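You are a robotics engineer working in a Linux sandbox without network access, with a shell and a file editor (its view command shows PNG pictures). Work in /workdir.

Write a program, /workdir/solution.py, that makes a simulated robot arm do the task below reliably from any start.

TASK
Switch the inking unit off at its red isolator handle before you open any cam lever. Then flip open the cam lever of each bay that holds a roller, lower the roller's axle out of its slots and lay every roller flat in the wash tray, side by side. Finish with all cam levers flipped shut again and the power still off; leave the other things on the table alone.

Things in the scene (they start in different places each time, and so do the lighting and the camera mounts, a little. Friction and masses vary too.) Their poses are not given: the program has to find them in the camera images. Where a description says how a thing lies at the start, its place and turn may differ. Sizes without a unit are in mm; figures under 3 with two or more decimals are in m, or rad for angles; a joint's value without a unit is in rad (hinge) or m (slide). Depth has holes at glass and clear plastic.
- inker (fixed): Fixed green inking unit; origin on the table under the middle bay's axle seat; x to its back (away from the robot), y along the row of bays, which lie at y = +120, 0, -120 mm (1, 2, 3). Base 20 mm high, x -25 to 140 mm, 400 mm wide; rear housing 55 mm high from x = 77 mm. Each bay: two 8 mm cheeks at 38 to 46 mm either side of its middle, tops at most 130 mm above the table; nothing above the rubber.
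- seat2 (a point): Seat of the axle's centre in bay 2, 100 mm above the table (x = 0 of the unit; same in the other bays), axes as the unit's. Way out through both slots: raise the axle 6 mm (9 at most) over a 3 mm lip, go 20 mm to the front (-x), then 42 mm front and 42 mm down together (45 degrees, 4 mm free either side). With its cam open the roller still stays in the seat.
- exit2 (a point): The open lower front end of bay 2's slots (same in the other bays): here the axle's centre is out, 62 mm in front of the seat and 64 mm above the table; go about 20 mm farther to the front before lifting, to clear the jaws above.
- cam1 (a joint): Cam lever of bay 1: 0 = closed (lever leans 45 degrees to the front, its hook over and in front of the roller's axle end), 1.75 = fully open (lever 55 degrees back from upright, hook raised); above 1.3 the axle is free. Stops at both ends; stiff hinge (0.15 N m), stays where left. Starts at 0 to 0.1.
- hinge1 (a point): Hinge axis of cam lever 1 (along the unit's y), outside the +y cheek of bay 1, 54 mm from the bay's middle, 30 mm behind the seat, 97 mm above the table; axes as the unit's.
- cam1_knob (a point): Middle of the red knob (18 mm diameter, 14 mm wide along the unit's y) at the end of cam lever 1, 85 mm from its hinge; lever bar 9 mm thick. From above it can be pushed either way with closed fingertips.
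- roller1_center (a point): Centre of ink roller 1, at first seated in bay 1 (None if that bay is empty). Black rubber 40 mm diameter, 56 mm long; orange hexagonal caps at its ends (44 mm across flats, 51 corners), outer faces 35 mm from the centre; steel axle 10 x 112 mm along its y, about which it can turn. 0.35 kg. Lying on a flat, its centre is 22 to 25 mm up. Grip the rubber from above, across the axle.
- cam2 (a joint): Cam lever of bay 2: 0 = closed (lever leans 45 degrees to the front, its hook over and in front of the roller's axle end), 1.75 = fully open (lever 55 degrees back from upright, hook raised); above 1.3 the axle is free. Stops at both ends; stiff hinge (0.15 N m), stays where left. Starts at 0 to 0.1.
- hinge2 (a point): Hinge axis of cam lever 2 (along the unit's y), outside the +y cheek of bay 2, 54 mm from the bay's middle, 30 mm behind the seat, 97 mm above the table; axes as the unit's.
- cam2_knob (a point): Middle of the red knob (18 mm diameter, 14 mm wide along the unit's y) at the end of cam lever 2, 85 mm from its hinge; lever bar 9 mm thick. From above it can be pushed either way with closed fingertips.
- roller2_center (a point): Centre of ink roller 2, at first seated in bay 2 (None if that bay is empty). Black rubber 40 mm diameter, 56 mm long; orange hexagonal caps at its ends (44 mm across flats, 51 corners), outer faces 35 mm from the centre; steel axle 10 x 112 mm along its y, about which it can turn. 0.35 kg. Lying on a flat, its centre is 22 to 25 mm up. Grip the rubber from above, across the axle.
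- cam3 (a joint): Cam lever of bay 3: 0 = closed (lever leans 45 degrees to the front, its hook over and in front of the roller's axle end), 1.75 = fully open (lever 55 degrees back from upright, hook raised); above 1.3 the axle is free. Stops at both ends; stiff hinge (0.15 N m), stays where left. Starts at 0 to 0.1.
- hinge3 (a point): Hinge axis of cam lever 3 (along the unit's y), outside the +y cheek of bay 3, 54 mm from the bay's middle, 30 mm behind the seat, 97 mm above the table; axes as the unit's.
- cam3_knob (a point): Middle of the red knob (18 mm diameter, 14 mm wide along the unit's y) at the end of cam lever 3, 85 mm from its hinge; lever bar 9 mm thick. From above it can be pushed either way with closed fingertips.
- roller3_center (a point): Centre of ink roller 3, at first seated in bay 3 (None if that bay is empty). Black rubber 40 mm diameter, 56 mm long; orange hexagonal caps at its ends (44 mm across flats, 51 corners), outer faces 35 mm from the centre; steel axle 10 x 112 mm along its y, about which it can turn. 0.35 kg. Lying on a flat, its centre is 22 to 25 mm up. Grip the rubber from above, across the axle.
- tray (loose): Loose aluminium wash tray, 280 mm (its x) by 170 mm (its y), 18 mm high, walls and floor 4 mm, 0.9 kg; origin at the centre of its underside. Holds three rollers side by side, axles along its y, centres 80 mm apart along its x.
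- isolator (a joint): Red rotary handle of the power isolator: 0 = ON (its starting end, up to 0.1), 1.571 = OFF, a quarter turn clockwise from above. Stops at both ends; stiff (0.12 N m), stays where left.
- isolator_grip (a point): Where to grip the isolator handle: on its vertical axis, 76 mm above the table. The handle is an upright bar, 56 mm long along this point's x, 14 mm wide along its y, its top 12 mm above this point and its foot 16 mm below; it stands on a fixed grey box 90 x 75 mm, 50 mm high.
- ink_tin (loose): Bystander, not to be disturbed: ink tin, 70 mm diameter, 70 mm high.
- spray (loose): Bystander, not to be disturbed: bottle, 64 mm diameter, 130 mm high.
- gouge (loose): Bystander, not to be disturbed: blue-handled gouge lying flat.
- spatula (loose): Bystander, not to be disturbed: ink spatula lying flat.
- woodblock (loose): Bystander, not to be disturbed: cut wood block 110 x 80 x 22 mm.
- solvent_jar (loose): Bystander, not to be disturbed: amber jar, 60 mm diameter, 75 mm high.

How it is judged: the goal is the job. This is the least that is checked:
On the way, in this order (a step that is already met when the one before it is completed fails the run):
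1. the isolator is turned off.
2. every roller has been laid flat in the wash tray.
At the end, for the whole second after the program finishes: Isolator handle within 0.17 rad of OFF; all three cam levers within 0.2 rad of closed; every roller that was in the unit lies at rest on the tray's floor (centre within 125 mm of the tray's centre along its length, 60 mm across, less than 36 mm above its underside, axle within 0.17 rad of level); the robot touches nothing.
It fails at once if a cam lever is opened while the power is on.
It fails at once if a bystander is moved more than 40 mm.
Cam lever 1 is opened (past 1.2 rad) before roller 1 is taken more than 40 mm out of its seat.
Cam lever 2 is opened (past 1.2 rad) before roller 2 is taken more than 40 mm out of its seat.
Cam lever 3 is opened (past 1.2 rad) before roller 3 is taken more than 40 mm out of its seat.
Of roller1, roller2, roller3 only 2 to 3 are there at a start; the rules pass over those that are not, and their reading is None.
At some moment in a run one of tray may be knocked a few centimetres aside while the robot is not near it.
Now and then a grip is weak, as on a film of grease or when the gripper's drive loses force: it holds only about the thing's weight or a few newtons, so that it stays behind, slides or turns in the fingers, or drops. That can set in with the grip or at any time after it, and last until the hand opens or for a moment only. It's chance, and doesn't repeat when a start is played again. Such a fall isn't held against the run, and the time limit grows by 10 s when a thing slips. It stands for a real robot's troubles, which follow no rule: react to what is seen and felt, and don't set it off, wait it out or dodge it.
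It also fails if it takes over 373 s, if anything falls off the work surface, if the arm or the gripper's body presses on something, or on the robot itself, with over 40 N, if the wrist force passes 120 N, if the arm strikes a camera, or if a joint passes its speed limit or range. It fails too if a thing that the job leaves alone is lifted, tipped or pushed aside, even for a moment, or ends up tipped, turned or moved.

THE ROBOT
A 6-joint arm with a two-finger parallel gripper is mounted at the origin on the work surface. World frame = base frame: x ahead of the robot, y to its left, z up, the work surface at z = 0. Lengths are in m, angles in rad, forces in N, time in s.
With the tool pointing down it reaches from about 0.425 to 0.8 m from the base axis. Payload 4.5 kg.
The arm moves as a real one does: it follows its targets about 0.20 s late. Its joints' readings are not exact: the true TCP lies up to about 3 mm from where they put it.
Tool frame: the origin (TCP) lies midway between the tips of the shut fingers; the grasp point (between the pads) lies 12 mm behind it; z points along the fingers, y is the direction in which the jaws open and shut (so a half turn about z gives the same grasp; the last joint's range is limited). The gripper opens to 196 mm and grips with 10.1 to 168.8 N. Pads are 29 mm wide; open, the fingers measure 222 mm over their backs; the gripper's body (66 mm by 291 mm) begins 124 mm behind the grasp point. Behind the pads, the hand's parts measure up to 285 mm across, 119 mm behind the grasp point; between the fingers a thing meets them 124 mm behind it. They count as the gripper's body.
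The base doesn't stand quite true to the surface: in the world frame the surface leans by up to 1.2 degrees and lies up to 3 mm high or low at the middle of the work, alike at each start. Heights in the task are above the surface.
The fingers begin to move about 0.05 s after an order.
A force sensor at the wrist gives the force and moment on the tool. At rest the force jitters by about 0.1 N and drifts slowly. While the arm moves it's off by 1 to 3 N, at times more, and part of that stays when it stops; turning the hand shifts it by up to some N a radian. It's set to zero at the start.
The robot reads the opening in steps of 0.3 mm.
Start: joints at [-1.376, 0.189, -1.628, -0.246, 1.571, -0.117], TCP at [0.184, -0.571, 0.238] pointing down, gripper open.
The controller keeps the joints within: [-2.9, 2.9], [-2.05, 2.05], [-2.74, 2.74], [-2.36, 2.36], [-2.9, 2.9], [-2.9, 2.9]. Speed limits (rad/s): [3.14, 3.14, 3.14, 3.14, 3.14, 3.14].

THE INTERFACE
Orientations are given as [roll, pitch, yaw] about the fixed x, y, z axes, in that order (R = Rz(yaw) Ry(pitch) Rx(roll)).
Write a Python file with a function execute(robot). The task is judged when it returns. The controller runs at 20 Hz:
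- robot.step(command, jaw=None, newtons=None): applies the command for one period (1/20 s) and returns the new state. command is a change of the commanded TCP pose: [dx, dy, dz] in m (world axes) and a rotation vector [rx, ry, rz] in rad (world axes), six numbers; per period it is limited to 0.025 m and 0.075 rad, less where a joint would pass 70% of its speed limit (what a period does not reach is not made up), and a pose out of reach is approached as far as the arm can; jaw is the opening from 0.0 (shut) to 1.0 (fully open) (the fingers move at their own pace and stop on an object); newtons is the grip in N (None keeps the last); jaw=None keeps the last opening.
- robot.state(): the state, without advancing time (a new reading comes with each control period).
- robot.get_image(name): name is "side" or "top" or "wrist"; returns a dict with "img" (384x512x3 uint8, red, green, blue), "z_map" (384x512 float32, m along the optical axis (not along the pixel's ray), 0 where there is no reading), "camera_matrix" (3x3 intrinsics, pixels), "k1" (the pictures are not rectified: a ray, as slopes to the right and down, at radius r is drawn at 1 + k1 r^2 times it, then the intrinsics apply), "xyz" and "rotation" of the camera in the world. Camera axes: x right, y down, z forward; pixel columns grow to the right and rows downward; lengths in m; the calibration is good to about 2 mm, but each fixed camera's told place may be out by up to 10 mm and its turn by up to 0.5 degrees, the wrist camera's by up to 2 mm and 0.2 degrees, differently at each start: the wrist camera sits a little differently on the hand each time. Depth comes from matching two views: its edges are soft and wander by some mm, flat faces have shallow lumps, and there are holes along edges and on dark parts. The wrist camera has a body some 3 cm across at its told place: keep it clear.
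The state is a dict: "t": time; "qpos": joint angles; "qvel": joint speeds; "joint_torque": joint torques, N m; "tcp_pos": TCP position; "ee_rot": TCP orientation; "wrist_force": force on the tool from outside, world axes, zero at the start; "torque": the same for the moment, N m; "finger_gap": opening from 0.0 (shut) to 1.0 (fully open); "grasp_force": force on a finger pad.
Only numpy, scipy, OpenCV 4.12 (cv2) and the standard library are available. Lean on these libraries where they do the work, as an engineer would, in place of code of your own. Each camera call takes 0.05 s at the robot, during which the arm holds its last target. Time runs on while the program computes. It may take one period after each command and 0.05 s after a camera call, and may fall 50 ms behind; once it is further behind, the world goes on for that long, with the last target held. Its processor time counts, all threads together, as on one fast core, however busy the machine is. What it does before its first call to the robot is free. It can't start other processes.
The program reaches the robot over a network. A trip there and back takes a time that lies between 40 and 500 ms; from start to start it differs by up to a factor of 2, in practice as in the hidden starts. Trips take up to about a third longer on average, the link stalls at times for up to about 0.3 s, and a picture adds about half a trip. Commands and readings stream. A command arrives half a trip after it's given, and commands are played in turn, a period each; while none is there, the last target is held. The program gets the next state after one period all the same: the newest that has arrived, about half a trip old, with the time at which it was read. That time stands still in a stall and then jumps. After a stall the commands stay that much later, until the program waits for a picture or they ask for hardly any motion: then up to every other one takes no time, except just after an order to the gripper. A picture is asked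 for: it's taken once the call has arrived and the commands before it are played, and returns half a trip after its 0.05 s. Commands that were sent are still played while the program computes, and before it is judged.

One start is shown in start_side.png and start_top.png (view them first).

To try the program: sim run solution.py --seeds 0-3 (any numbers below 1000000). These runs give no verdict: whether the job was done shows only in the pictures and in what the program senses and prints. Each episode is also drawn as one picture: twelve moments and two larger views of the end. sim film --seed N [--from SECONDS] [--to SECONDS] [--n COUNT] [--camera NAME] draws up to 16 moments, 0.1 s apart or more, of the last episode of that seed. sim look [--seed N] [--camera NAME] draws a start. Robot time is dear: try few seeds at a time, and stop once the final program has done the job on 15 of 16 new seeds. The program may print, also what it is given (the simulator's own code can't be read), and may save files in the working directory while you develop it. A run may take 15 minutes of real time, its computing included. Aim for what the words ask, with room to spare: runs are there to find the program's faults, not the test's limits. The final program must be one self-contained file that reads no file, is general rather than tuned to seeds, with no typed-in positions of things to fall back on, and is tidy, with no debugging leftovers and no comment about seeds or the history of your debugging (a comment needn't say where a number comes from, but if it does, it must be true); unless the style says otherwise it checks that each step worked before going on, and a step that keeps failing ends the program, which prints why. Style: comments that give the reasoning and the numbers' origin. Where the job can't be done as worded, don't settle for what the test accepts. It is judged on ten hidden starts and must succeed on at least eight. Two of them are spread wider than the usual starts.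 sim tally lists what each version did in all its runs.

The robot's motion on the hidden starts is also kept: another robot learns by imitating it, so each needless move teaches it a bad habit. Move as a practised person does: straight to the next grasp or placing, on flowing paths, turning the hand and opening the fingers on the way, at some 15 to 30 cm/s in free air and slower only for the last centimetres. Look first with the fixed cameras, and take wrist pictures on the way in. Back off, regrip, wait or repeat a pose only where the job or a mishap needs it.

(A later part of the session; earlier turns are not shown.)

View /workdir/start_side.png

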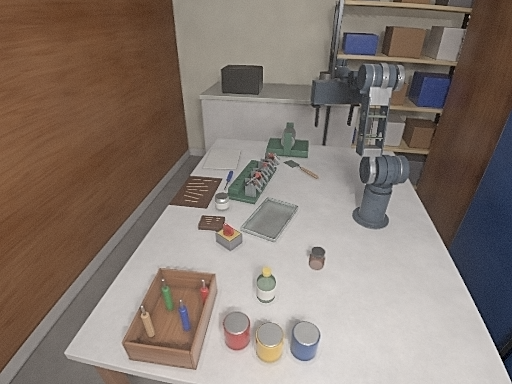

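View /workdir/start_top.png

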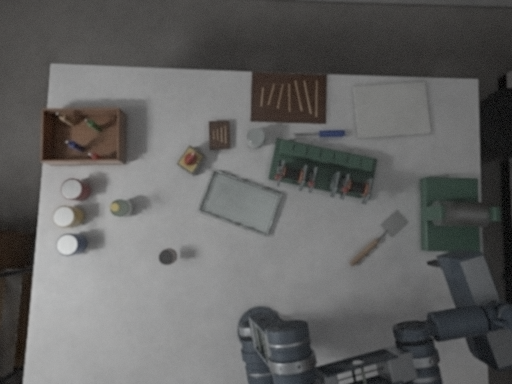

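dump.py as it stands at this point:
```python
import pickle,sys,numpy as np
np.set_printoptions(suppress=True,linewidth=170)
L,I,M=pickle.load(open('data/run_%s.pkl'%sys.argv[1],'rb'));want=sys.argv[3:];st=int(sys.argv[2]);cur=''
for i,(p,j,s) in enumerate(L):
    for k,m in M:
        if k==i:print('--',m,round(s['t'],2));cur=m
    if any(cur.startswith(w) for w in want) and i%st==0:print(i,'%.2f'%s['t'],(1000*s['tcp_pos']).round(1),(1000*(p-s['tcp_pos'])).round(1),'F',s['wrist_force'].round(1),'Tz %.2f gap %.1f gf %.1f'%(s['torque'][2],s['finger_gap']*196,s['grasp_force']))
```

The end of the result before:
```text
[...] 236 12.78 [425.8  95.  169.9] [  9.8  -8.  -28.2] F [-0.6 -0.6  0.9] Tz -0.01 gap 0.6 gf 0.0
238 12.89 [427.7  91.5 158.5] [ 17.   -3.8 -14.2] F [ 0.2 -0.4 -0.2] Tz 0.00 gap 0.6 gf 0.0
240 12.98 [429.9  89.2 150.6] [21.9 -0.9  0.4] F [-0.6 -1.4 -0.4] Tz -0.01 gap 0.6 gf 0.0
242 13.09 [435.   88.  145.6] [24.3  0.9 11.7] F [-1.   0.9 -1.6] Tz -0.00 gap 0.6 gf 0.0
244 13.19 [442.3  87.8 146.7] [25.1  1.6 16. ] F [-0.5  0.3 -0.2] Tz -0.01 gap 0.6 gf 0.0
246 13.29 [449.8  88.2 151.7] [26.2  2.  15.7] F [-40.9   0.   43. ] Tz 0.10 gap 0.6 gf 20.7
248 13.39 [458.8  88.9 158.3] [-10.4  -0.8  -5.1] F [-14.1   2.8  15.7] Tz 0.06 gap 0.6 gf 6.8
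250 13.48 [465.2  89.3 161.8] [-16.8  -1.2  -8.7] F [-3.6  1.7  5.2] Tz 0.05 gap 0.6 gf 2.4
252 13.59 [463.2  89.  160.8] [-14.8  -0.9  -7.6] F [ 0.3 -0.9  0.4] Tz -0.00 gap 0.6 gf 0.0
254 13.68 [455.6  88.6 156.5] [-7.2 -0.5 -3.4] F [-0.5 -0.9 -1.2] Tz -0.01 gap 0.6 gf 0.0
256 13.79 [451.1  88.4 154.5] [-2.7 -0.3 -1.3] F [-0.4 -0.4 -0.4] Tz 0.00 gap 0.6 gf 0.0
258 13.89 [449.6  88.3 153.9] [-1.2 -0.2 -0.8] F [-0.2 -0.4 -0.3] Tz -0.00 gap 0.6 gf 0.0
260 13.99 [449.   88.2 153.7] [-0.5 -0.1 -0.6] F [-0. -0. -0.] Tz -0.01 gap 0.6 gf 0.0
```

```bash
cd /workdir; python dump.py 39364 2 open toroller grip probe raise slot creep close rel | sed -n '16,400p' | awk '{print}' | cut -c1-120
```

View /workdir/pics/film_21_2.png

```text
226 12.55 [457.9 -12.2 210.1] [ -3.5  -0.4 -31.5] F [ 0.1 -0.7  0.2] Tz -0.00 gap 0.6 gf 0.0
228 12.65 [457.9 -12.5 206.3] [ -4.8  -0.2 -39.5] F [ 0.1 -0.5  2.1] Tz 0.01 gap 0.6 gf 0.0
230 12.75 [456.9 -12.6 197.8] [ -5.2  -0.1 -42.7] F [ 1.1 -0.   1.3] Tz 0.01 gap 0.6 gf 0.0
232 12.85 [455.6 -12.7 187.3] [ -4.9  -0.1 -42.5] F [0.2 1.6 1. ] Tz 0.01 gap 0.6 gf 0.0
234 12.95 [454.3 -12.8 176.1] [  0.3  -0.4 -35.3] F [ 0.2 -1.2  0.6] Tz -0.00 gap 0.6 gf 0.0
236 13.04 [453.  -12.8 165.6] [ 10.7  -1.1 -22.7] F [-0.5 -0.1  0.7] Tz 0.00 gap 0.6 gf 0.0
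238 13.14 [451.9 -12.9 154.8] [19.1 -1.7 -5.4] F [-0.  0. -0.] Tz 0.00 gap 0.6 gf 0.0
240 13.25 [453.4 -13.2 147. ] [25.1 -2.1  8.7] F [-1.1  1.1 -0.9] Tz 0.01 gap 0.6 gf 0.0
242 13.35 [458.1 -13.9 144.4] [28.5 -2.  16.9] F [-0.6 -0.  -2.5] Tz -0.00 gap 0.6 gf 0.0
244 13.45 [465.6 -14.6 147.5] [29.5 -2.  18.5] F [-0.6 -0.3 -0.3] Tz 0.00 gap 0.6 gf 0.0
246 13.54 [472.2 -15.2 152. ] [32.1 -2.2 17.9] F [-23.9   2.2  22.5] Tz 0.06 gap 0.6 gf 11.8
248 13.65 [481.6 -15.9 159.1] [32.1 -2.2 13.5] F [-6.9  0.7 10.4] Tz 0.03 gap 0.6 gf 3.5
250 13.75 [489.4 -16.5 163.4] [34.  -2.4 10.5] F [-5.   0.7  4.7] Tz 0.03 gap 0.6 gf 2.6
252 13.84 [497.1 -17.  167.1] [36.  -2.6  6.4] F [-3.4  0.6  2.7] Tz 0.04 gap 0.6 gf 1.7
254 13.94 [505.9 -17.6 170.2] [36.8 -2.7  1.3] F [-2.1  2.2  0.7] Tz 0.03 gap 0.6 gf 1.1
256 14.05 [516.  -18.3 172.6] [36.1 -2.8 -4.1] F [-2.2  2.   0.8] Tz 0.04 gap 0.6 gf 1.0
258 14.15 [525.8 -19.  173.6] [35.1 -2.7 -9.4] F [-1.4  1.5  2.3] Tz 0.04 gap 0.6 gf 1.1
260 14.25 [535.5 -19.9 173. ] [ 33.3  -2.4 -14.6] F [-2.2  0.6  2.5] Tz 0.02 gap 0.6 gf 1.0
262 14.35 [544.6 -20.7 170.6] [ 30.9  -2.  -19.5] F [-2.  -0.2  1.6] Tz 0.02 gap 0.6 gf 0.9
264 14.45 [553.7 -21.4 167.2] [ 26.   -1.6 -22.3] F [-1.7  0.   2.3] Tz 0.02 gap 0.6 gf 0.8
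-- toroller 14.87
266 14.87 [578.4 -23.  146.7] [ 1.4 -0.7 -2.2] F [ 0.4 -0.3  2.4] Tz 0.00 gap 0.6 gf 1.1
268 14.97 [579.6 -23.1 145.3] [-3.2 -6.8  2.9] F [-0.6 -0.6  2.6] Tz -0.00 gap 0.6 gf 1.0
270 15.06 [579.9 -23.1 144.9] [-10.6 -18.9  10.6] F [-0.5 -0.3  2.6] Tz 0.00 gap 0.6 gf 1.0
272 15.18 [580.  -23.5 144.9] [-21.3 -30.1  15.6] F [-0.3  3.   0.8] Tz 0.02 gap 0.6 gf 0.8
274 15.27 [578.  -27.  146.6] [-34.4 -33.9  13.3] F [-0.3  1.2 -1. ] Tz 0.00 gap 0.6 gf 0.0
276 15.38 [572.6 -36.1 151.8] [-47.4 -30.2   4. ] F [-0.1  1.6  0.6] Tz 0.01 gap 0.6 gf 0.0
278 15.47 [565.3 -45.5 156.7] [-51.3 -24.   -7.8] F [ 0.4 -0.8  1.2] Tz 0.00 gap 0.6 gf 0.0
280 15.57 [551.7 -55.2 158.8] [-42.4 -15.6 -20.7] F [ 0.2 -0.4  1.7] Tz 0.00 gap 2.0 gf 0.0
282 15.68 [536.7 -61.9 157.1] [-27.8  -9.  -31. ] F [0.1 0.6 0.7] Tz 0.01 gap 19.1 gf 0.0
284 15.78 [524.  -66.6 152.3] [-15.2  -4.4 -38.1] F [-0.8 -0.1  1.8] Tz 0.01 gap 40.8 gf 0.0
286 15.87 [516.3 -69.1 145. ] [ -7.4  -1.8 -42.7] F [-1.3 -0.4  1.1] Tz -0.00 gap 56.4 gf 0.0
288 15.97 [511.9 -70.6 135.2] [ -3.   -0.4 -43.8] F [ 0.4 -0.8  0.6] Tz 0.01 gap 59.6 gf 0.0
290 16.07 [510.2 -71.2 124.4] [ -1.4   0.2 -37. ] F [-0.4 -0.   0.1] Tz -0.00 gap 59.9 gf 0.0
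-- grip 16.12
292 16.17 [509.6 -71.4 113.8] [ -0.7   0.4 -26.4] F [-1.  -0.2 -0.6] Tz 0.00 gap 59.9 gf 0.0
294 16.27 [509.1 -71.4 102.7] [ -0.2   0.5 -15.3] F [ 0.1 -0.3 -0.6] Tz 0.00 gap 59.9 gf 0.0
296 16.37 [508.7 -71.4  94.9] [ 0.2  0.4 -7.5] F [-0.1 -0.5 -0.3] Tz 0.01 gap 59.9 gf 0.0
298 16.47 [508.8 -71.4  91.1] [ 0.1  0.4 -3.7] F [-0.1 -0.9 -0.7] Tz 0.01 gap 59.6 gf 0.0
300 16.57 [508.9 -71.4  89.3] [-0.1  0.5 -1.9] F [-0.  -0.5 -0.1] Tz 0.00 gap 43.1 gf 0.0
302 16.68 [509.5 -71.6  89.1] [-0.6  0.6 -1.7] F [-2.4  0.3  6.4] Tz 0.00 gap 39.1 gf 40.0
304 16.77 [509.7 -71.6  89.1] [-0.8  0.7 -1.7] F [-2.7  0.4  7.5] Tz 0.01 gap 39.1 gf 40.0
306 16.79 [509.7 -71.6  89.1] [-0.8  0.7 -1.7] F [-2.6  0.4  7.7] Tz 0.00 gap 39.1 gf 40.0
308 16.98 [509.8 -71.7  89.1] [-0.9  0.7 -1.6] F [-2.6  0.5  8.1] Tz 0.00 gap 39.1 gf 40.0
-- probe 0.001000 17.02
310 17.07 [509.8 -71.7  89.1] [ 0.1  0.6 -1.7] F [-2.7  0.7  8. ] Tz 0.01 gap 39.1 gf 40.0
312 17.18 [509.8 -71.7  89.1] [ 0.1  0.6 -1.7] F [-2.7  0.4  8.1] Tz 0.00 gap 39.1 gf 40.0
314 17.27 [509.8 -71.7  89. ] [ 0.   0.6 -1.7] F [-3.3  0.7 10.7] Tz 0.01 gap 39.1 gf 40.0
316 17.37 [510.  -71.8  89. ] [-0.2  0.7 -1.6] F [-3.5  1.2 12.3] Tz 0.00 gap 39.1 gf 40.0
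318 17.48 [510.3 -71.8  89. ] [-0.5  0.8 -1.6] F [-3.4  0.7 11.7] Tz 0.00 gap 39.1 gf 40.0
320 17.57 [510.5 -71.9  89. ] [-0.6  0.8 -1.6] F [-3.3  1.  11.7] Tz 0.00 gap 39.1 gf 40.0
-- probe -0.001000 17.67
322 17.67 [510.5 -71.9  89. ] [-2.6  1.  -1.6] F [-3.6  0.8 11.7] Tz 0.00 gap 39.1 gf 40.0
324 17.77 [510.6 -71.9  89. ] [-2.7  1.  -1.6] F [-3.4  0.8 11.7] Tz 0.01 gap 39.1 gf 40.0
326 17.88 [510.6 -71.9  89. ] [-2.7  1.  -1.6] F [-3.4  0.8 11.7] Tz -0.00 gap 39.1 gf 40.0
328 17.98 [510.5 -71.9  89. ] [-2.6  1.  -1.6] F [-0.9  0.1 11.3] Tz 0.00 gap 39.1 gf 40.0
330 18.07 [510.3 -71.8  89.1] [-2.4  0.9 -1.6] F [ 2.6 -1.1  8.4] Tz -0.00 gap 39.1 gf 40.0
332 18.17 [510.  -71.7  89. ] [-2.1  0.9 -1.6] F [ 2.6 -1.3  8.5] Tz 0.00 gap 39.1 gf 40.0
334 18.27 [509.8 -71.7  89. ] [-1.9  0.8 -1.6] F [ 2.8 -1.1  8.5] Tz -0.00 gap 39.1 gf 40.0
-- probe 0.000000 18.32
336 18.37 [509.8 -71.7  89.1] [-0.9  0.7 -1.7] F [ 2.8 -1.3  8.6] Tz -0.01 gap 39.1 gf 40.0
338 18.48 [509.7 -71.7  89.1] [-0.9  0.7 -1.7] F [ 2.6 -1.1  8.3] Tz 0.01 gap 39.1 gf 40.0
340 18.57 [509.8 -71.7  89.1] [-0.9  0.7 -1.7] F [ 2.4 -1.2  8.6] Tz 0.01 gap 39.1 gf 40.0
342 18.68 [509.8 -71.7  89.1] [-0.9  0.7 -1.7] F [ 1.7 -1.1  8. ] Tz 0.00 gap 39.1 gf 40.0
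344 18.77 [509.8 -71.7  89.1] [-0.9  0.7 -1.7] F [ 0.4 -0.5  7. ] Tz 0.01 gap 39.1 gf 40.0
346 18.88 [509.8 -71.7  89.1] [-0.9  0.7 -1.7] F [-0.9 -0.3  8.1] Tz 0.01 gap 39.1 gf 40.0
-- raise 18.96
348 18.96 [509.8 -71.7  89.1] [-0.9  0.7 -0.6] F [-1.3 -0.1  8.6] Tz 0.01 gap 39.1 gf 40.0
350 18.97 [509.8 -71.7  89.1] [-0.8  0.7  3.3] F [-1.3 -0.   8.6] Tz 0.01 gap 39.1 gf 40.0
352 19.18 [509.8 -71.7  89.1] [-0.8  0.7  4.3] F [-1.9  0.   9. ] Tz 0.01 gap 39.1 gf 40.0
354 19.27 [509.8 -71.7  89.1] [-0.8  0.7  4.4] F [-1.8 -0.2  8.8] Tz 0.01 gap 39.1 gf 40.0
356 19.38 [509.8 -71.7  89.1] [-0.8  0.6  4.3] F [ 1.5 -0.7  5.8] Tz 0.01 gap 39.1 gf 40.0
358 19.48 [508.5 -71.3  89.3] [0.5 0.3 4.1] F [-0.1 -0.2 -2.6] Tz 0.01 gap 39.1 gf 40.0
360 19.57 [507.7 -71.1  90.4] [1.3 0.  3. ] F [-0.3 -0.2 -4. ] Tz 0.00 gap 39.1 gf 40.0
362 19.67 [508.2 -71.2  91.9] [0.8 0.2 1.5] F [ 0.1 -0.4 -3. ] Tz 0.00 gap 39.1 gf 40.0
364 19.77 [508.5 -71.3  92.9] [0.4 0.3 0.5] F [-0.  -0.3 -3.2] Tz 0.00 gap 39.1 gf 40.0
-- slot 19.87
366 19.87 [508.7 -71.4  93.3] [-0.7  0.4  0.1] F [-0.2  0.  -3.4] Tz 0.00 gap 39.1 gf 40.0
368 19.97 [508.8 -71.4  93.5] [-4.2  0.7 -0. ] F [-0.2 -0.2 -3.6] Tz 0.00 gap 39.1 gf 40.0
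370 20.07 [508.9 -71.4  93.6] [-8.3  1.  -0.1] F [-0.  -0.2 -3.5] Tz 0.00 gap 39.1 gf 40.0
372 20.18 [508.9 -71.4  94.1] [-12.3   1.3  -0.5] F [ 0.7 -0.3 -3.3] Tz 0.00 gap 39.1 gf 40.0
374 20.27 [507.4 -71.   94.1] [-14.7   1.2  -0.5] F [ 0.3  0.2 -3.7] Tz 0.01 gap 39.1 gf 40.0
376 20.36 [504.6 -70.4  94. ] [-15.8   0.9  -0.8] F [ 0.1 -0.4 -3.5] Tz 0.00 gap 39.1 gf 40.0
378 20.47 [500.9 -70.2  94. ] [-16.4   1.1  -4.7] F [-0.2  0.3 -3. ] Tz 0.01 gap 39.1 gf 40.0
380 20.56 [497.4 -70.   94. ] [-17.1   1.3  -8.9] F [ 0.1 -0.1 -3.3] Tz 0.01 gap 39.1 gf 40.0
382 20.68 [492.9 -69.8  93.9] [-16.9   1.5 -12.8] F [ 0.1  0.4 -2.9] Tz 0.01 gap 39.1 gf 40.0
384 20.77 [488.9 -69.6  92.2] [-17.1   1.6 -15.3] F [ 0.1  0.3 -2.9] Tz 0.01 gap 39.1 gf 40.0
386 20.87 [485.  -69.3  89.3] [-17.5   1.7 -16.5] F [-0.4 -1.2 -3.1] Tz 0.00 gap 39.1 gf 40.0
388 20.98 [480.4 -68.9  85.3] [-17.1   1.7 -16.6] F [ 0.6 -0.5 -2.9] Tz 0.00 gap 39.1 gf 40.0
390 21.07 [476.5 -68.6  81.9] [-17.6   1.7 -17.4] F [-0.1  0.4 -3. ] Tz 0.00 gap 39.1 gf 40.0
392 21.18 [472.2 -68.2  78. ] [-17.5   1.8 -17.6] F [-0.5 -0.1 -2.9] Tz 0.01 gap 39.1 gf 40.0
394 21.27 [467.9 -67.8  73.8] [-17.5   1.7 -17.5] F [-0.5  1.2 -3.4] Tz 0.00 gap 39.1 gf 40.0
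396 21.38 [463.6 -67.4  69.5] [-18.    1.8 -16.5] F [-0.3  0.3 -3.2] Tz 0.00 gap 39.1 gf 40.0
398 21.48 [459.3 -67.   65.2] [-23.7   2.1 -12.6] F [-0.1 -0.4 -3.3] Tz -0.00 gap 39.1 gf 40.0
400 21.57 [455.  -66.7  60.9] [-30.9   2.6  -7.9] F [-0.9 -0.7 -3.6] Tz 0.01 gap 39.1 gf 40.0
402 21.68 [450.3 -66.2  57.1] [-32.8   2.7   1. ] F [-0.6 -0.8 -2.4] Tz 0.00 gap 39.1 gf 40.0
404 21.77 [443.8 -65.7  54.2] [-30.    2.2  16.6] F [ 0.4 -0.9 -3.6] Tz 0.00 gap 39.1 gf 40.0
406 21.88 [434.  -64.9  53.3] [-24.7   2.6  35.2] F [ 0.8 -1.8 -3. ] Tz 0.01 gap 39.1 gf 40.0
408 21.97 [426.4 -64.4  55.3] [-19.7   8.4  44.6] F [-1.1 -1.3 -3.9] Tz 0.00 gap 39.1 gf 40.0
410 22.07 [419.6 -64.   62.4] [-13.4  20.3  43.3] F [ 0.4 -0.5 -4.1] Tz 0.01 gap 39.1 gf 40.0
412 22.18 [414.1 -63.1  73.7] [-6.5 39.7 32.9] F [-0.5 -1.2 -2.7] Tz -0.00 gap 39.1 gf 40.0
414 22.27 [410.7 -60.9  85.6] [-1.1 64.4 21.3] F [-0.9 -2.5 -2.8] Tz -0.00 gap 39.1 gf 40.0
416 22.38 [408.3 -53.3  96.6] [ 4.1 84.4 10.7] F [ 0.3 -2.6 -1.4] Tz 0.01 gap 39.1 gf 40.0
418 22.48 [407.8 -39.9 102.3] [12.1 97.7  5.7] F [-0.6 -1.9 -2.4] Tz 0.00 gap 39.1 gf 40.0
420 22.57 [408.6 -22.  104.8] [ 24.  104.3   4.4] F [ 0.2 -2.1 -3.1] Tz 0.01 gap 39.1 gf 40.0
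422 22.68 [410.8   3.8 106.5] [ 39.1 100.    4.2] F [-0.7 -0.9 -3.4] Tz 0.00 gap 39.1 gf 40.0
424 22.77 [415.5  29.2 107.9] [53.5 94.7  4.5] F [-2.6 -0.8 -2.3] Tz 0.01 gap 39.1 gf 40.0
426 22.88 [423.6  54.3 109. ] [64.4 89.7  5. ] F [-2.4  0.7 -3.4] Tz 0.01 gap 39.1 gf 40.0
428 22.97 [434.9  75.8 110.4] [71.4 87.4  5.3] F [-2.8 -0.4 -5. ] Tz 0.01 gap 39.1 gf 40.0
430 23.07 [451.9  99.5 112.2] [67.8 77.9  4.6] F [-1.5  0.2 -4.6] Tz 0.01 gap 39.1 gf 40.0
432 23.17 [468.2 118.5 113.8] [59.7 67.3  3.7] F [-0.  -0.6 -2.7] Tz 0.00 gap 39.1 gf 40.0
434 23.27 [486.3 138.7 115.5] [44.2 50.   2.3] F [ 1.2 -0.6 -3.5] Tz 0.01 gap 39.1 gf 40.0
-- down 23.68
-- creep 25.06
464 25.12 [525.4 194.5  23.1] [-0.2  0.  -1.1] F [-0.2 -0.1 -3.4] Tz 0.00 gap 39.1 gf 40.0
466 25.23 [525.3 194.4  22.9] [-0.1  0.1 -1.1] F [-0.2 -0.1 -3.4] Tz 0.00 gap 39.1 gf 40.0
468 25.32 [525.3 194.4  22.8] [-0.1  0.1 -1.2] F [-0.3 -0.3 -3.5] Tz 0.01 gap 39.1 gf 40.0
470 25.43 [525.3 194.4  22.6] [-0.1  0.1 -1.3] F [-0.2 -0.3 -3.3] Tz 0.00 gap 39.1 gf 40.0
472 25.52 [525.3 194.4  22.4] [-0.1  0.1 -1.4] F [-0.3 -0.2 -3.1] Tz 0.01 gap 39.1 gf 40.0
474 25.62 [525.2 194.4  22.1] [-0.   0.1 -1.7] F [-0.3 -0.3 -3.3] Tz 0.01 gap 39.1 gf 40.0
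476 25.71 [525.2 194.4  21.9] [-0.   0.1 -1.9] F [-0.3 -0.3 -3. ] Tz 0.00 gap 39.1 gf 40.0
478 25.82 [525.2 194.4  21.6] [-0.   0.1 -2.1] F [-0.4 -0.2 -3.2] Tz -0.00 gap 39.1 gf 40.0
480 25.92 [525.2 194.4  21.2] [-0.   0.1 -2.2] F [ 0.1 -0.4 -3.3] Tz 0.01 gap 39.1 gf 40.0
482 26.02 [525.2 194.4  20.7] [-0.   0.1 -2.2] F [-0.2 -0.2 -3.1] Tz 0.00 gap 39.1 gf 40.0
484 26.12 [525.2 194.3  20.3] [-0.   0.1 -2.3] F [-0.2 -0.5 -3. ] Tz 0.00 gap 39.1 gf 40.0
486 26.22 [525.2 194.3  19.8] [-0.   0.1 -2.3] F [-0.3 -0.2 -3.2] Tz 0.01 gap 39.1 gf 40.0
488 26.32 [525.2 194.3  19.3] [-0.   0.1 -2.3] F [-0.3 -0.3 -3.3] Tz -0.00 gap 39.1 gf 40.0
490 26.43 [525.2 194.4  18.8] [-0.   0.1 -2.2] F [-0.3 -0.2 -3.2] Tz 0.00 gap 39.1 gf 40.0
492 26.52 [525.2 194.4  18.3] [-0.   0.1 -2.2] F [-0.1 -0.3 -3.2] Tz 0.01 gap 39.1 gf 40.0
494 26.62 [525.5 194.4  18.2] [-0.3  0.1 -2.6] F [-0.9 -0.6  0.7] Tz 0.00 gap 39.1 gf 40.0
496 26.72 [526.  194.5  18.1] [-0.8  0.  -2.8] F [-2.4 -1.   5.7] Tz 0.01 gap 39.1 gf 40.0
498 26.82 [526.4 194.6  18.1] [-1.2 -0.1 -3. ] F [-3.5 -1.4 10.5] Tz 0.01 gap 39.1 gf 40.0
500 26.93 [526.9 194.7  18. ] [-1.7 -0.2 -3.3] F [-4.7 -1.6 13.4] Tz 0.02 gap 39.1 gf 40.0
502 27.02 [527.2 194.7  18. ] [-2.  -0.2 -3.5] F [-5.  -1.8 15.8] Tz 0.02 gap 39.1 gf 40.0
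504 27.12 [527.5 194.8  18. ] [-2.3 -0.3 -3.7] F [-5.5 -1.9 17.8] Tz 0.02 gap 39.1 gf 40.0
506 27.22 [527.7 194.8  18. ] [-2.5 -0.4 -3.7] F [-5.7 -2.  19.5] Tz 0.02 gap 39.1 gf 40.0
508 27.32 [528.  194.9  18. ] [-2.8 -0.4 -3.7] F [-6.4 -2.3 21.8] Tz 0.02 gap 39.1 gf 40.0
510 27.43 [528.2 194.9  18. ] [-3.  -0.4 -3.7] F [-6.8 -2.3 23.1] Tz 0.02 gap 39.1 gf 40.0
512 27.52 [528.3 194.9  17.9] [-3.1 -0.5 -3.7] F [-6.7 -2.4 23.6] Tz 0.02 gap 39.1 gf 40.0
514 27.62 [528.3 195.   17.9] [-3.1 -0.5 -3.7] F [-7.2 -2.7 24.2] Tz 0.02 gap 39.1 gf 40.0
516 27.73 [528.4 195.   17.9] [-3.1 -0.5 -3.7] F [-7.7 -2.8 24.7] Tz 0.02 gap 39.1 gf 40.0
-- rel 27.77
518 27.82 [528.4 195.   17.9] [-3.2 -0.5 -3.7] F [-7.7 -2.7 24.8] Tz 0.03 gap 39.1 gf 40.0
520 27.92 [528.4 195.   17.9] [-3.2 -0.5 -2.7] F [-7.9 -2.8 24.8] Tz 0.02 gap 39.1 gf 40.0
522 28.02 [526.9 194.6  16.4] [-1.7 -0.1  6.2] F [-0.6 -0.7 -0.7] Tz 0.01 gap 46.6 gf 0.0
524 28.12 [525.8 194.4  15.2] [-0.6  0.1 22.2] F [-0.3 -0.4 -0.2] Tz -0.00 gap 54.7 gf 0.0
526 28.22 [525.  194.2  14.8] [ 0.2  0.6 44.8] F [ 0.4 -0.7 -0.8] Tz 0.00 gap 55.8 gf 0.0
528 28.32 [523.9 193.9  18.3] [ 1.7  4.2 67.8] F [-0.9 -1.4 -1. ] Tz 0.00 gap 56.1 gf 0.0
530 28.36 [524.  193.9  21.1] [ 2.2 11.2 91. ] F [-0.2 -0.7 -0.9] Tz 0.01 gap 56.1 gf 0.0
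532 28.52 [524.8 194.4  45.3] [ 2.1 19.7 92. ] F [ 0.9  0.4 -1.9] Tz 0.00 gap 56.1 gf 0.0
534 28.62 [525.7 196.1  64.3] [ 1.9 25.5 94. ] F [ 1.6 -0.9 -1.4] Tz 0.01 gap 56.1 gf 0.0
536 28.73 [526.2 200.1  87.5] [ 1.7 26.5 84.7] F [ 1.9 -0.6 -0.3] Tz 0.00 gap 56.1 gf 0.0
538 28.82 [527.1 205.9 109. ] [ 1.1 23.1 70. ] F [ 1.  -0.3  0.3] Tz 0.00 gap 56.1 gf 0.0
540 29.27 [528.3 227.8 176. ] [0.4 0.4 4. ] F [ 0.2 -0.5  1.1] Tz 0.00 gap 56.1 gf 0.0
542 29.37 [528.1 228.5 178.2] [ 3.7 -7.   2.1] F [ 0.3 -0.6  0.5] Tz 0.01 gap 56.1 gf 0.0
544 29.47 [528.1 228.7 179.2] [ 10.2 -21.1   1.6] F [ 0.1 -0.4  0.1] Tz -0.00 gap 54.4 gf 0.0
546 29.57 [528.4 228.3 179.8] [ 19.5 -41.5   1.9] F [-0.6  0.9  0.1] Tz -0.01 gap 37.3 gf 0.0
548 29.67 [530.4 224.3 180.2] [ 29.  -62.4   2.4] F [-1.4  1.   0.3] Tz 0.00 gap 15.6 gf 0.0
550 29.77 [535.  214.8 181.2] [ 35.9 -77.8   2.4] F [-1.6  1.9 -0.6] Tz -0.00 gap 2.0 gf 0.0
552 29.87 [542.7 199.2 182.5] [ 39.7 -87.    2. ] F [-1.7 -0.4 -1. ] Tz 0.00 gap 0.6 gf 0.0
554 29.97 [552.4 178.7 183.4] [ 41.5 -91.4   2.1] F [-2.  -1.2  0.1] Tz 0.01 gap 0.6 gf 0.0
556 30.06 [562.3 157.7 184.3] [ 43.1 -95.3   2.2] F [ 0.9  0.  -0.2] Tz 0.00 gap 0.6 gf 0.0
558 30.16 [573.5 133.7 185.2] [ 43.3 -96.2   2.2] F [-2.  -0.5  1. ] Tz 0.00 gap 0.6 gf 0.0
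560 30.26 [584.9 109.1 186.2] [ 43.3 -96.3   2.2] F [ 0.1 -0.7 -0.4] Tz 0.00 gap 0.6 gf 0.0
562 30.37 [597.3  82.3 187.3] [ 39.9 -89.    1. ] F [-0.6 -1.2 -0.2] Tz 0.00 gap 0.6 gf 0.0
564 30.46 [607.8  59.6 188.2] [ 35.1 -78.5  -5.4] F [-0.5 -1.1 -0.7] Tz 0.01 gap 0.6 gf 0.0
566 30.57 [620.   33.1 189.3] [ 25.9 -58.4 -16.2] F [ 0.4 -1.4 -0.8] Tz 0.00 gap 0.6 gf 0.0
568 30.67 [630.   11.2 189.5] [ 17.  -38.9 -27.8] F [-0.6 -1.6  1.4] Tz -0.00 gap 0.6 gf 0.0
570 30.75 [636.3  -3.2 187.2] [ 10.8 -24.7 -37.2] F [ 0.4 -1.5  1.5] Tz 0.00 gap 0.6 gf 0.0
572 30.86 [641.7 -16.  179.8] [  5.4 -11.9 -41.6] F [-0.5 -2.1  1. ] Tz -0.00 gap 0.6 gf 0.0
574 30.96 [645.3 -22.6 171.1] [  1.8  -5.2 -43.6] F [-0.4 -1.9  1.5] Tz 0.00 gap 0.6 gf 0.0
576 31.06 [646.6 -25.7 160.1] [  0.5  -2.2 -36.4] F [ 0.2 -0.6 -0.3] Tz 0.01 gap 0.6 gf 0.0
-- close 31.11
578 31.17 [647.1 -27.  147.7] [ -3.7  -0.6 -22.9] F [ 0.2 -0.9 -0.1] Tz 0.00 gap 0.6 gf 0.0
580 31.26 [647.2 -27.5 137.7] [-12.5   0.5  -9.6] F [ 0.6 -0.8 -1.3] Tz 0.00 gap 0.6 gf 0.0
582 31.35 [646.9 -27.6 130.5] [-19.3   1.1   4.2] F [-0.2 -1.2 -0.7] Tz 0.01 gap 0.6 gf 0.0
584 31.47 [644.5 -27.6 126.4] [-23.1   1.5  15.8] F [ 0.9 -0.6 -1.1] Tz 0.00 gap 0.6 gf 0.0
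586 31.57 [638.9 -27.3 126.8] [-24.3   1.6  22.4] F [-0.2 -1.1 -1.2] Tz -0.00 gap 0.6 gf 0.0
588 31.67 [633.2 -26.9 131.6] [-26.    1.8  23.8] F [ 0.8 -0.8  0.2] Tz 0.00 gap 0.6 gf 0.0
590 31.77 [626.9 -26.6 138.1] [-27.7   2.   22.9] F [ 4.1 -1.4 -1.2] Tz -0.01 gap 0.6 gf 2.0
592 31.87 [620.5 -26.2 145.2] [-29.9   2.2  20.6] F [ 3.2 -1.2 -0.3] Tz -0.00 gap 0.6 gf 1.5
594 31.96 [614.  -25.9 151.2] [-32.4   2.5  18.4] F [ 3.1 -0.9 -0.2] Tz 0.01 gap 0.6 gf 1.6
596 32.07 [605.6 -25.4 157.5] [-33.3   2.7  14.7] F [ 2.9 -1.8  0.8] Tz 0.01 gap 0.6 gf 1.5
598 32.17 [597.2 -24.9 162.5] [-34.6   3.   10.8] F [ 2.4 -1.2  0.6] Tz 0.02 gap 0.6 gf 1.3
600 32.25 [589.8 -24.5 166. ] [-36.9   3.3   6.9] F [ 1.8 -2.6 -0. ] Tz 0.03 gap 0.6 gf 1.1
602 32.37 [579.1 -23.6 169.8] [-35.7   3.2   1.2] F [ 2.4 -1.4 -0. ] Tz 0.02 gap 0.6 gf 0.9
604 32.47 [569.8 -22.9 171.9] [-35.6   3.2  -4. ] F [ 1.9 -2.3  0. ] Tz 0.03 gap 0.6 gf 1.0
606 32.57 [560.2 -22.1 172.8] [-34.8   3.2  -9.1] F [ 2.  -2.1  1.8] Tz 0.01 gap 0.6 gf 1.1
608 32.67 [550.9 -21.2 172.2] [-33.1   2.9 -14.1] F [ 0.7 -1.2  2. ] Tz 0.01 gap 0.6 gf 1.0
610 32.76 [543.8 -20.5 170.9] [-29.    2.5 -15.1] F [ 1.6 -1.3  2.1] Tz 0.01 gap 0.6 gf 0.9
-- creep 33.18
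612 33.23 [516.3 -18.2 157.2] [-1.7  0.2 -1.7] F [-0.1 -0.7  2.7] Tz 0.01 gap 0.6 gf 1.0
614 33.33 [515.6 -18.1 156.7] [-1.2  0.1 -1.5] F [-0.1 -0.3  2.8] Tz 0.00 gap 0.6 gf 1.0
616 33.42 [515.2 -18.1 156.4] [-1.   0.1 -1.5] F [ 0.2 -0.5  3.1] Tz 0.00 gap 0.6 gf 1.0
618 33.53 [514.9 -18.1 156.1] [-1.   0.1 -1.6] F [ 0.  -0.3  3.1] Tz 0.01 gap 0.6 gf 1.0
620 33.63 [514.6 -18.1 155.8] [-1.2  0.2 -2. ] F [-0.1 -0.2  3.1] Tz 0.00 gap 0.6 gf 1.0
622 33.73 [514.4 -18.1 155.5] [-1.4  0.2 -2.3] F [ 0.3 -0.5  2.8] Tz 0.01 gap 0.6 gf 1.0
624 33.83 [514.1 -18.  155.1] [-1.6  0.2 -2.5] F [-0.  -0.4  3.1] Tz 0.00 gap 0.6 gf 1.0
626 33.92 [513.8 -18.  154.6] [-1.7  0.2 -2.7] F [-0.1 -0.4  2.7] Tz 0.00 gap 0.6 gf 1.0
628 34.03 [513.3 -17.9 154. ] [-1.7  0.2 -2.7] F [ 0.3 -0.3  2.8] Tz 0.00 gap 0.6 gf 1.0
630 34.13 [512.8 -17.9 153.4] [-1.7  0.2 -2.7] F [ 0.3 -0.3  3.3] Tz 0.00 gap 0.6 gf 1.0
632 34.23 [512.4 -17.9 152.8] [-1.8  0.2 -2.7] F [ 0.5 -0.5  2.9] Tz 0.01 gap 0.6 gf 1.0
634 34.33 [512.  -17.8 152.2] [-1.8  0.2 -2.8] F [ 0.2 -0.3  3.2] Tz 0.01 gap 0.6 gf 1.0
636 34.42 [511.5 -17.8 151.6] [-1.8  0.2 -2.8] F [-0.1 -0.3  3.2] Tz 0.00 gap 0.6 gf 1.0
638 34.47 [511.3 -17.8 151.3] [-2.1  0.2 -3.2] F [ 0.2 -0.3  2.9] Tz 0.00 gap 0.6 gf 1.0
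640 34.63 [510.6 -17.7 150.3] [-1.7  0.2 -2.7] F [-0.1  0.2  2.9] Tz 0.00 gap 0.6 gf 1.0
642 34.73 [510.1 -17.7 149.7] [-1.5  0.2 -2.4] F [-0.2 -0.1  2.7] Tz 0.00 gap 0.6 gf 1.0
644 34.83 [509.8 -17.7 149.2] [-1.4  0.2 -2.3] F [ 0.  -0.2  3. ] Tz 0.01 gap 0.6 gf 1.0
646 34.93 [509.4 -17.7 148.7] [-1.2  0.2 -2. ] F [-0.3 -0.1  2.9] Tz 0.00 gap 0.6 gf 1.0
648 35.03 [509.  -17.6 148.2] [-1.   0.2 -1.7] F [-0.4 -0.1  3.3] Tz 0.01 gap 0.6 gf 1.3
650 35.12 [509.  -17.6 148.1] [-1.   0.2 -1.6] F [-0.2 -0.   4.7] Tz -0.00 gap 0.6 gf 1.7
652 35.23 [509.  -17.6 148. ] [-0.9  0.2 -1.5] F [-0.   0.1  6.5] Tz 0.00 gap 0.6 gf 2.2
654 35.33 [508.9 -17.6 147.9] [-0.9  0.2 -1.4] F [-0.2  0.1  7.5] Tz 0.00 gap 0.6 gf 2.6
656 35.43 [508.9 -17.7 147.9] [-0.9  0.2 -1.4] F [-0.3  0.2  8. ] Tz 0.00 gap 0.6 gf 2.8
658 35.52 [508.9 -17.7 147.9] [-0.9  0.2 -1.4] F [-0.3  0.3  8.3] Tz -0.00 gap 0.6 gf 2.8
660 35.96 [508.9 -17.7 147.9] [-0.9  0.2 -0. ] F [-0.2  0.1  8.5] Tz -0.00 gap 0.6 gf 2.9
662 36.06 [508.9 -17.7 147.9] [-0.9  0.2  7.5] F [-0.2  0.1  8.4] Tz -0.00 gap 0.6 gf 2.9
664 36.15 [508.9 -17.7 147.9] [-0.9  0.2 22.8] F [0.  0.2 8.1] Tz 0.00 gap 0.6 gf 2.9
666 36.26 [508.5 -17.6 148.5] [-0.4  0.2 34. ] F [ 3.5 -0.2  1.1] Tz -0.00 gap 0.6 gf 2.1
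668 36.36 [507.1 -17.4 152.1] [ 1.  -0.  34.4] F [-0.4 -0.2 -1.8] Tz 0.01 gap 0.6 gf 0.0
```

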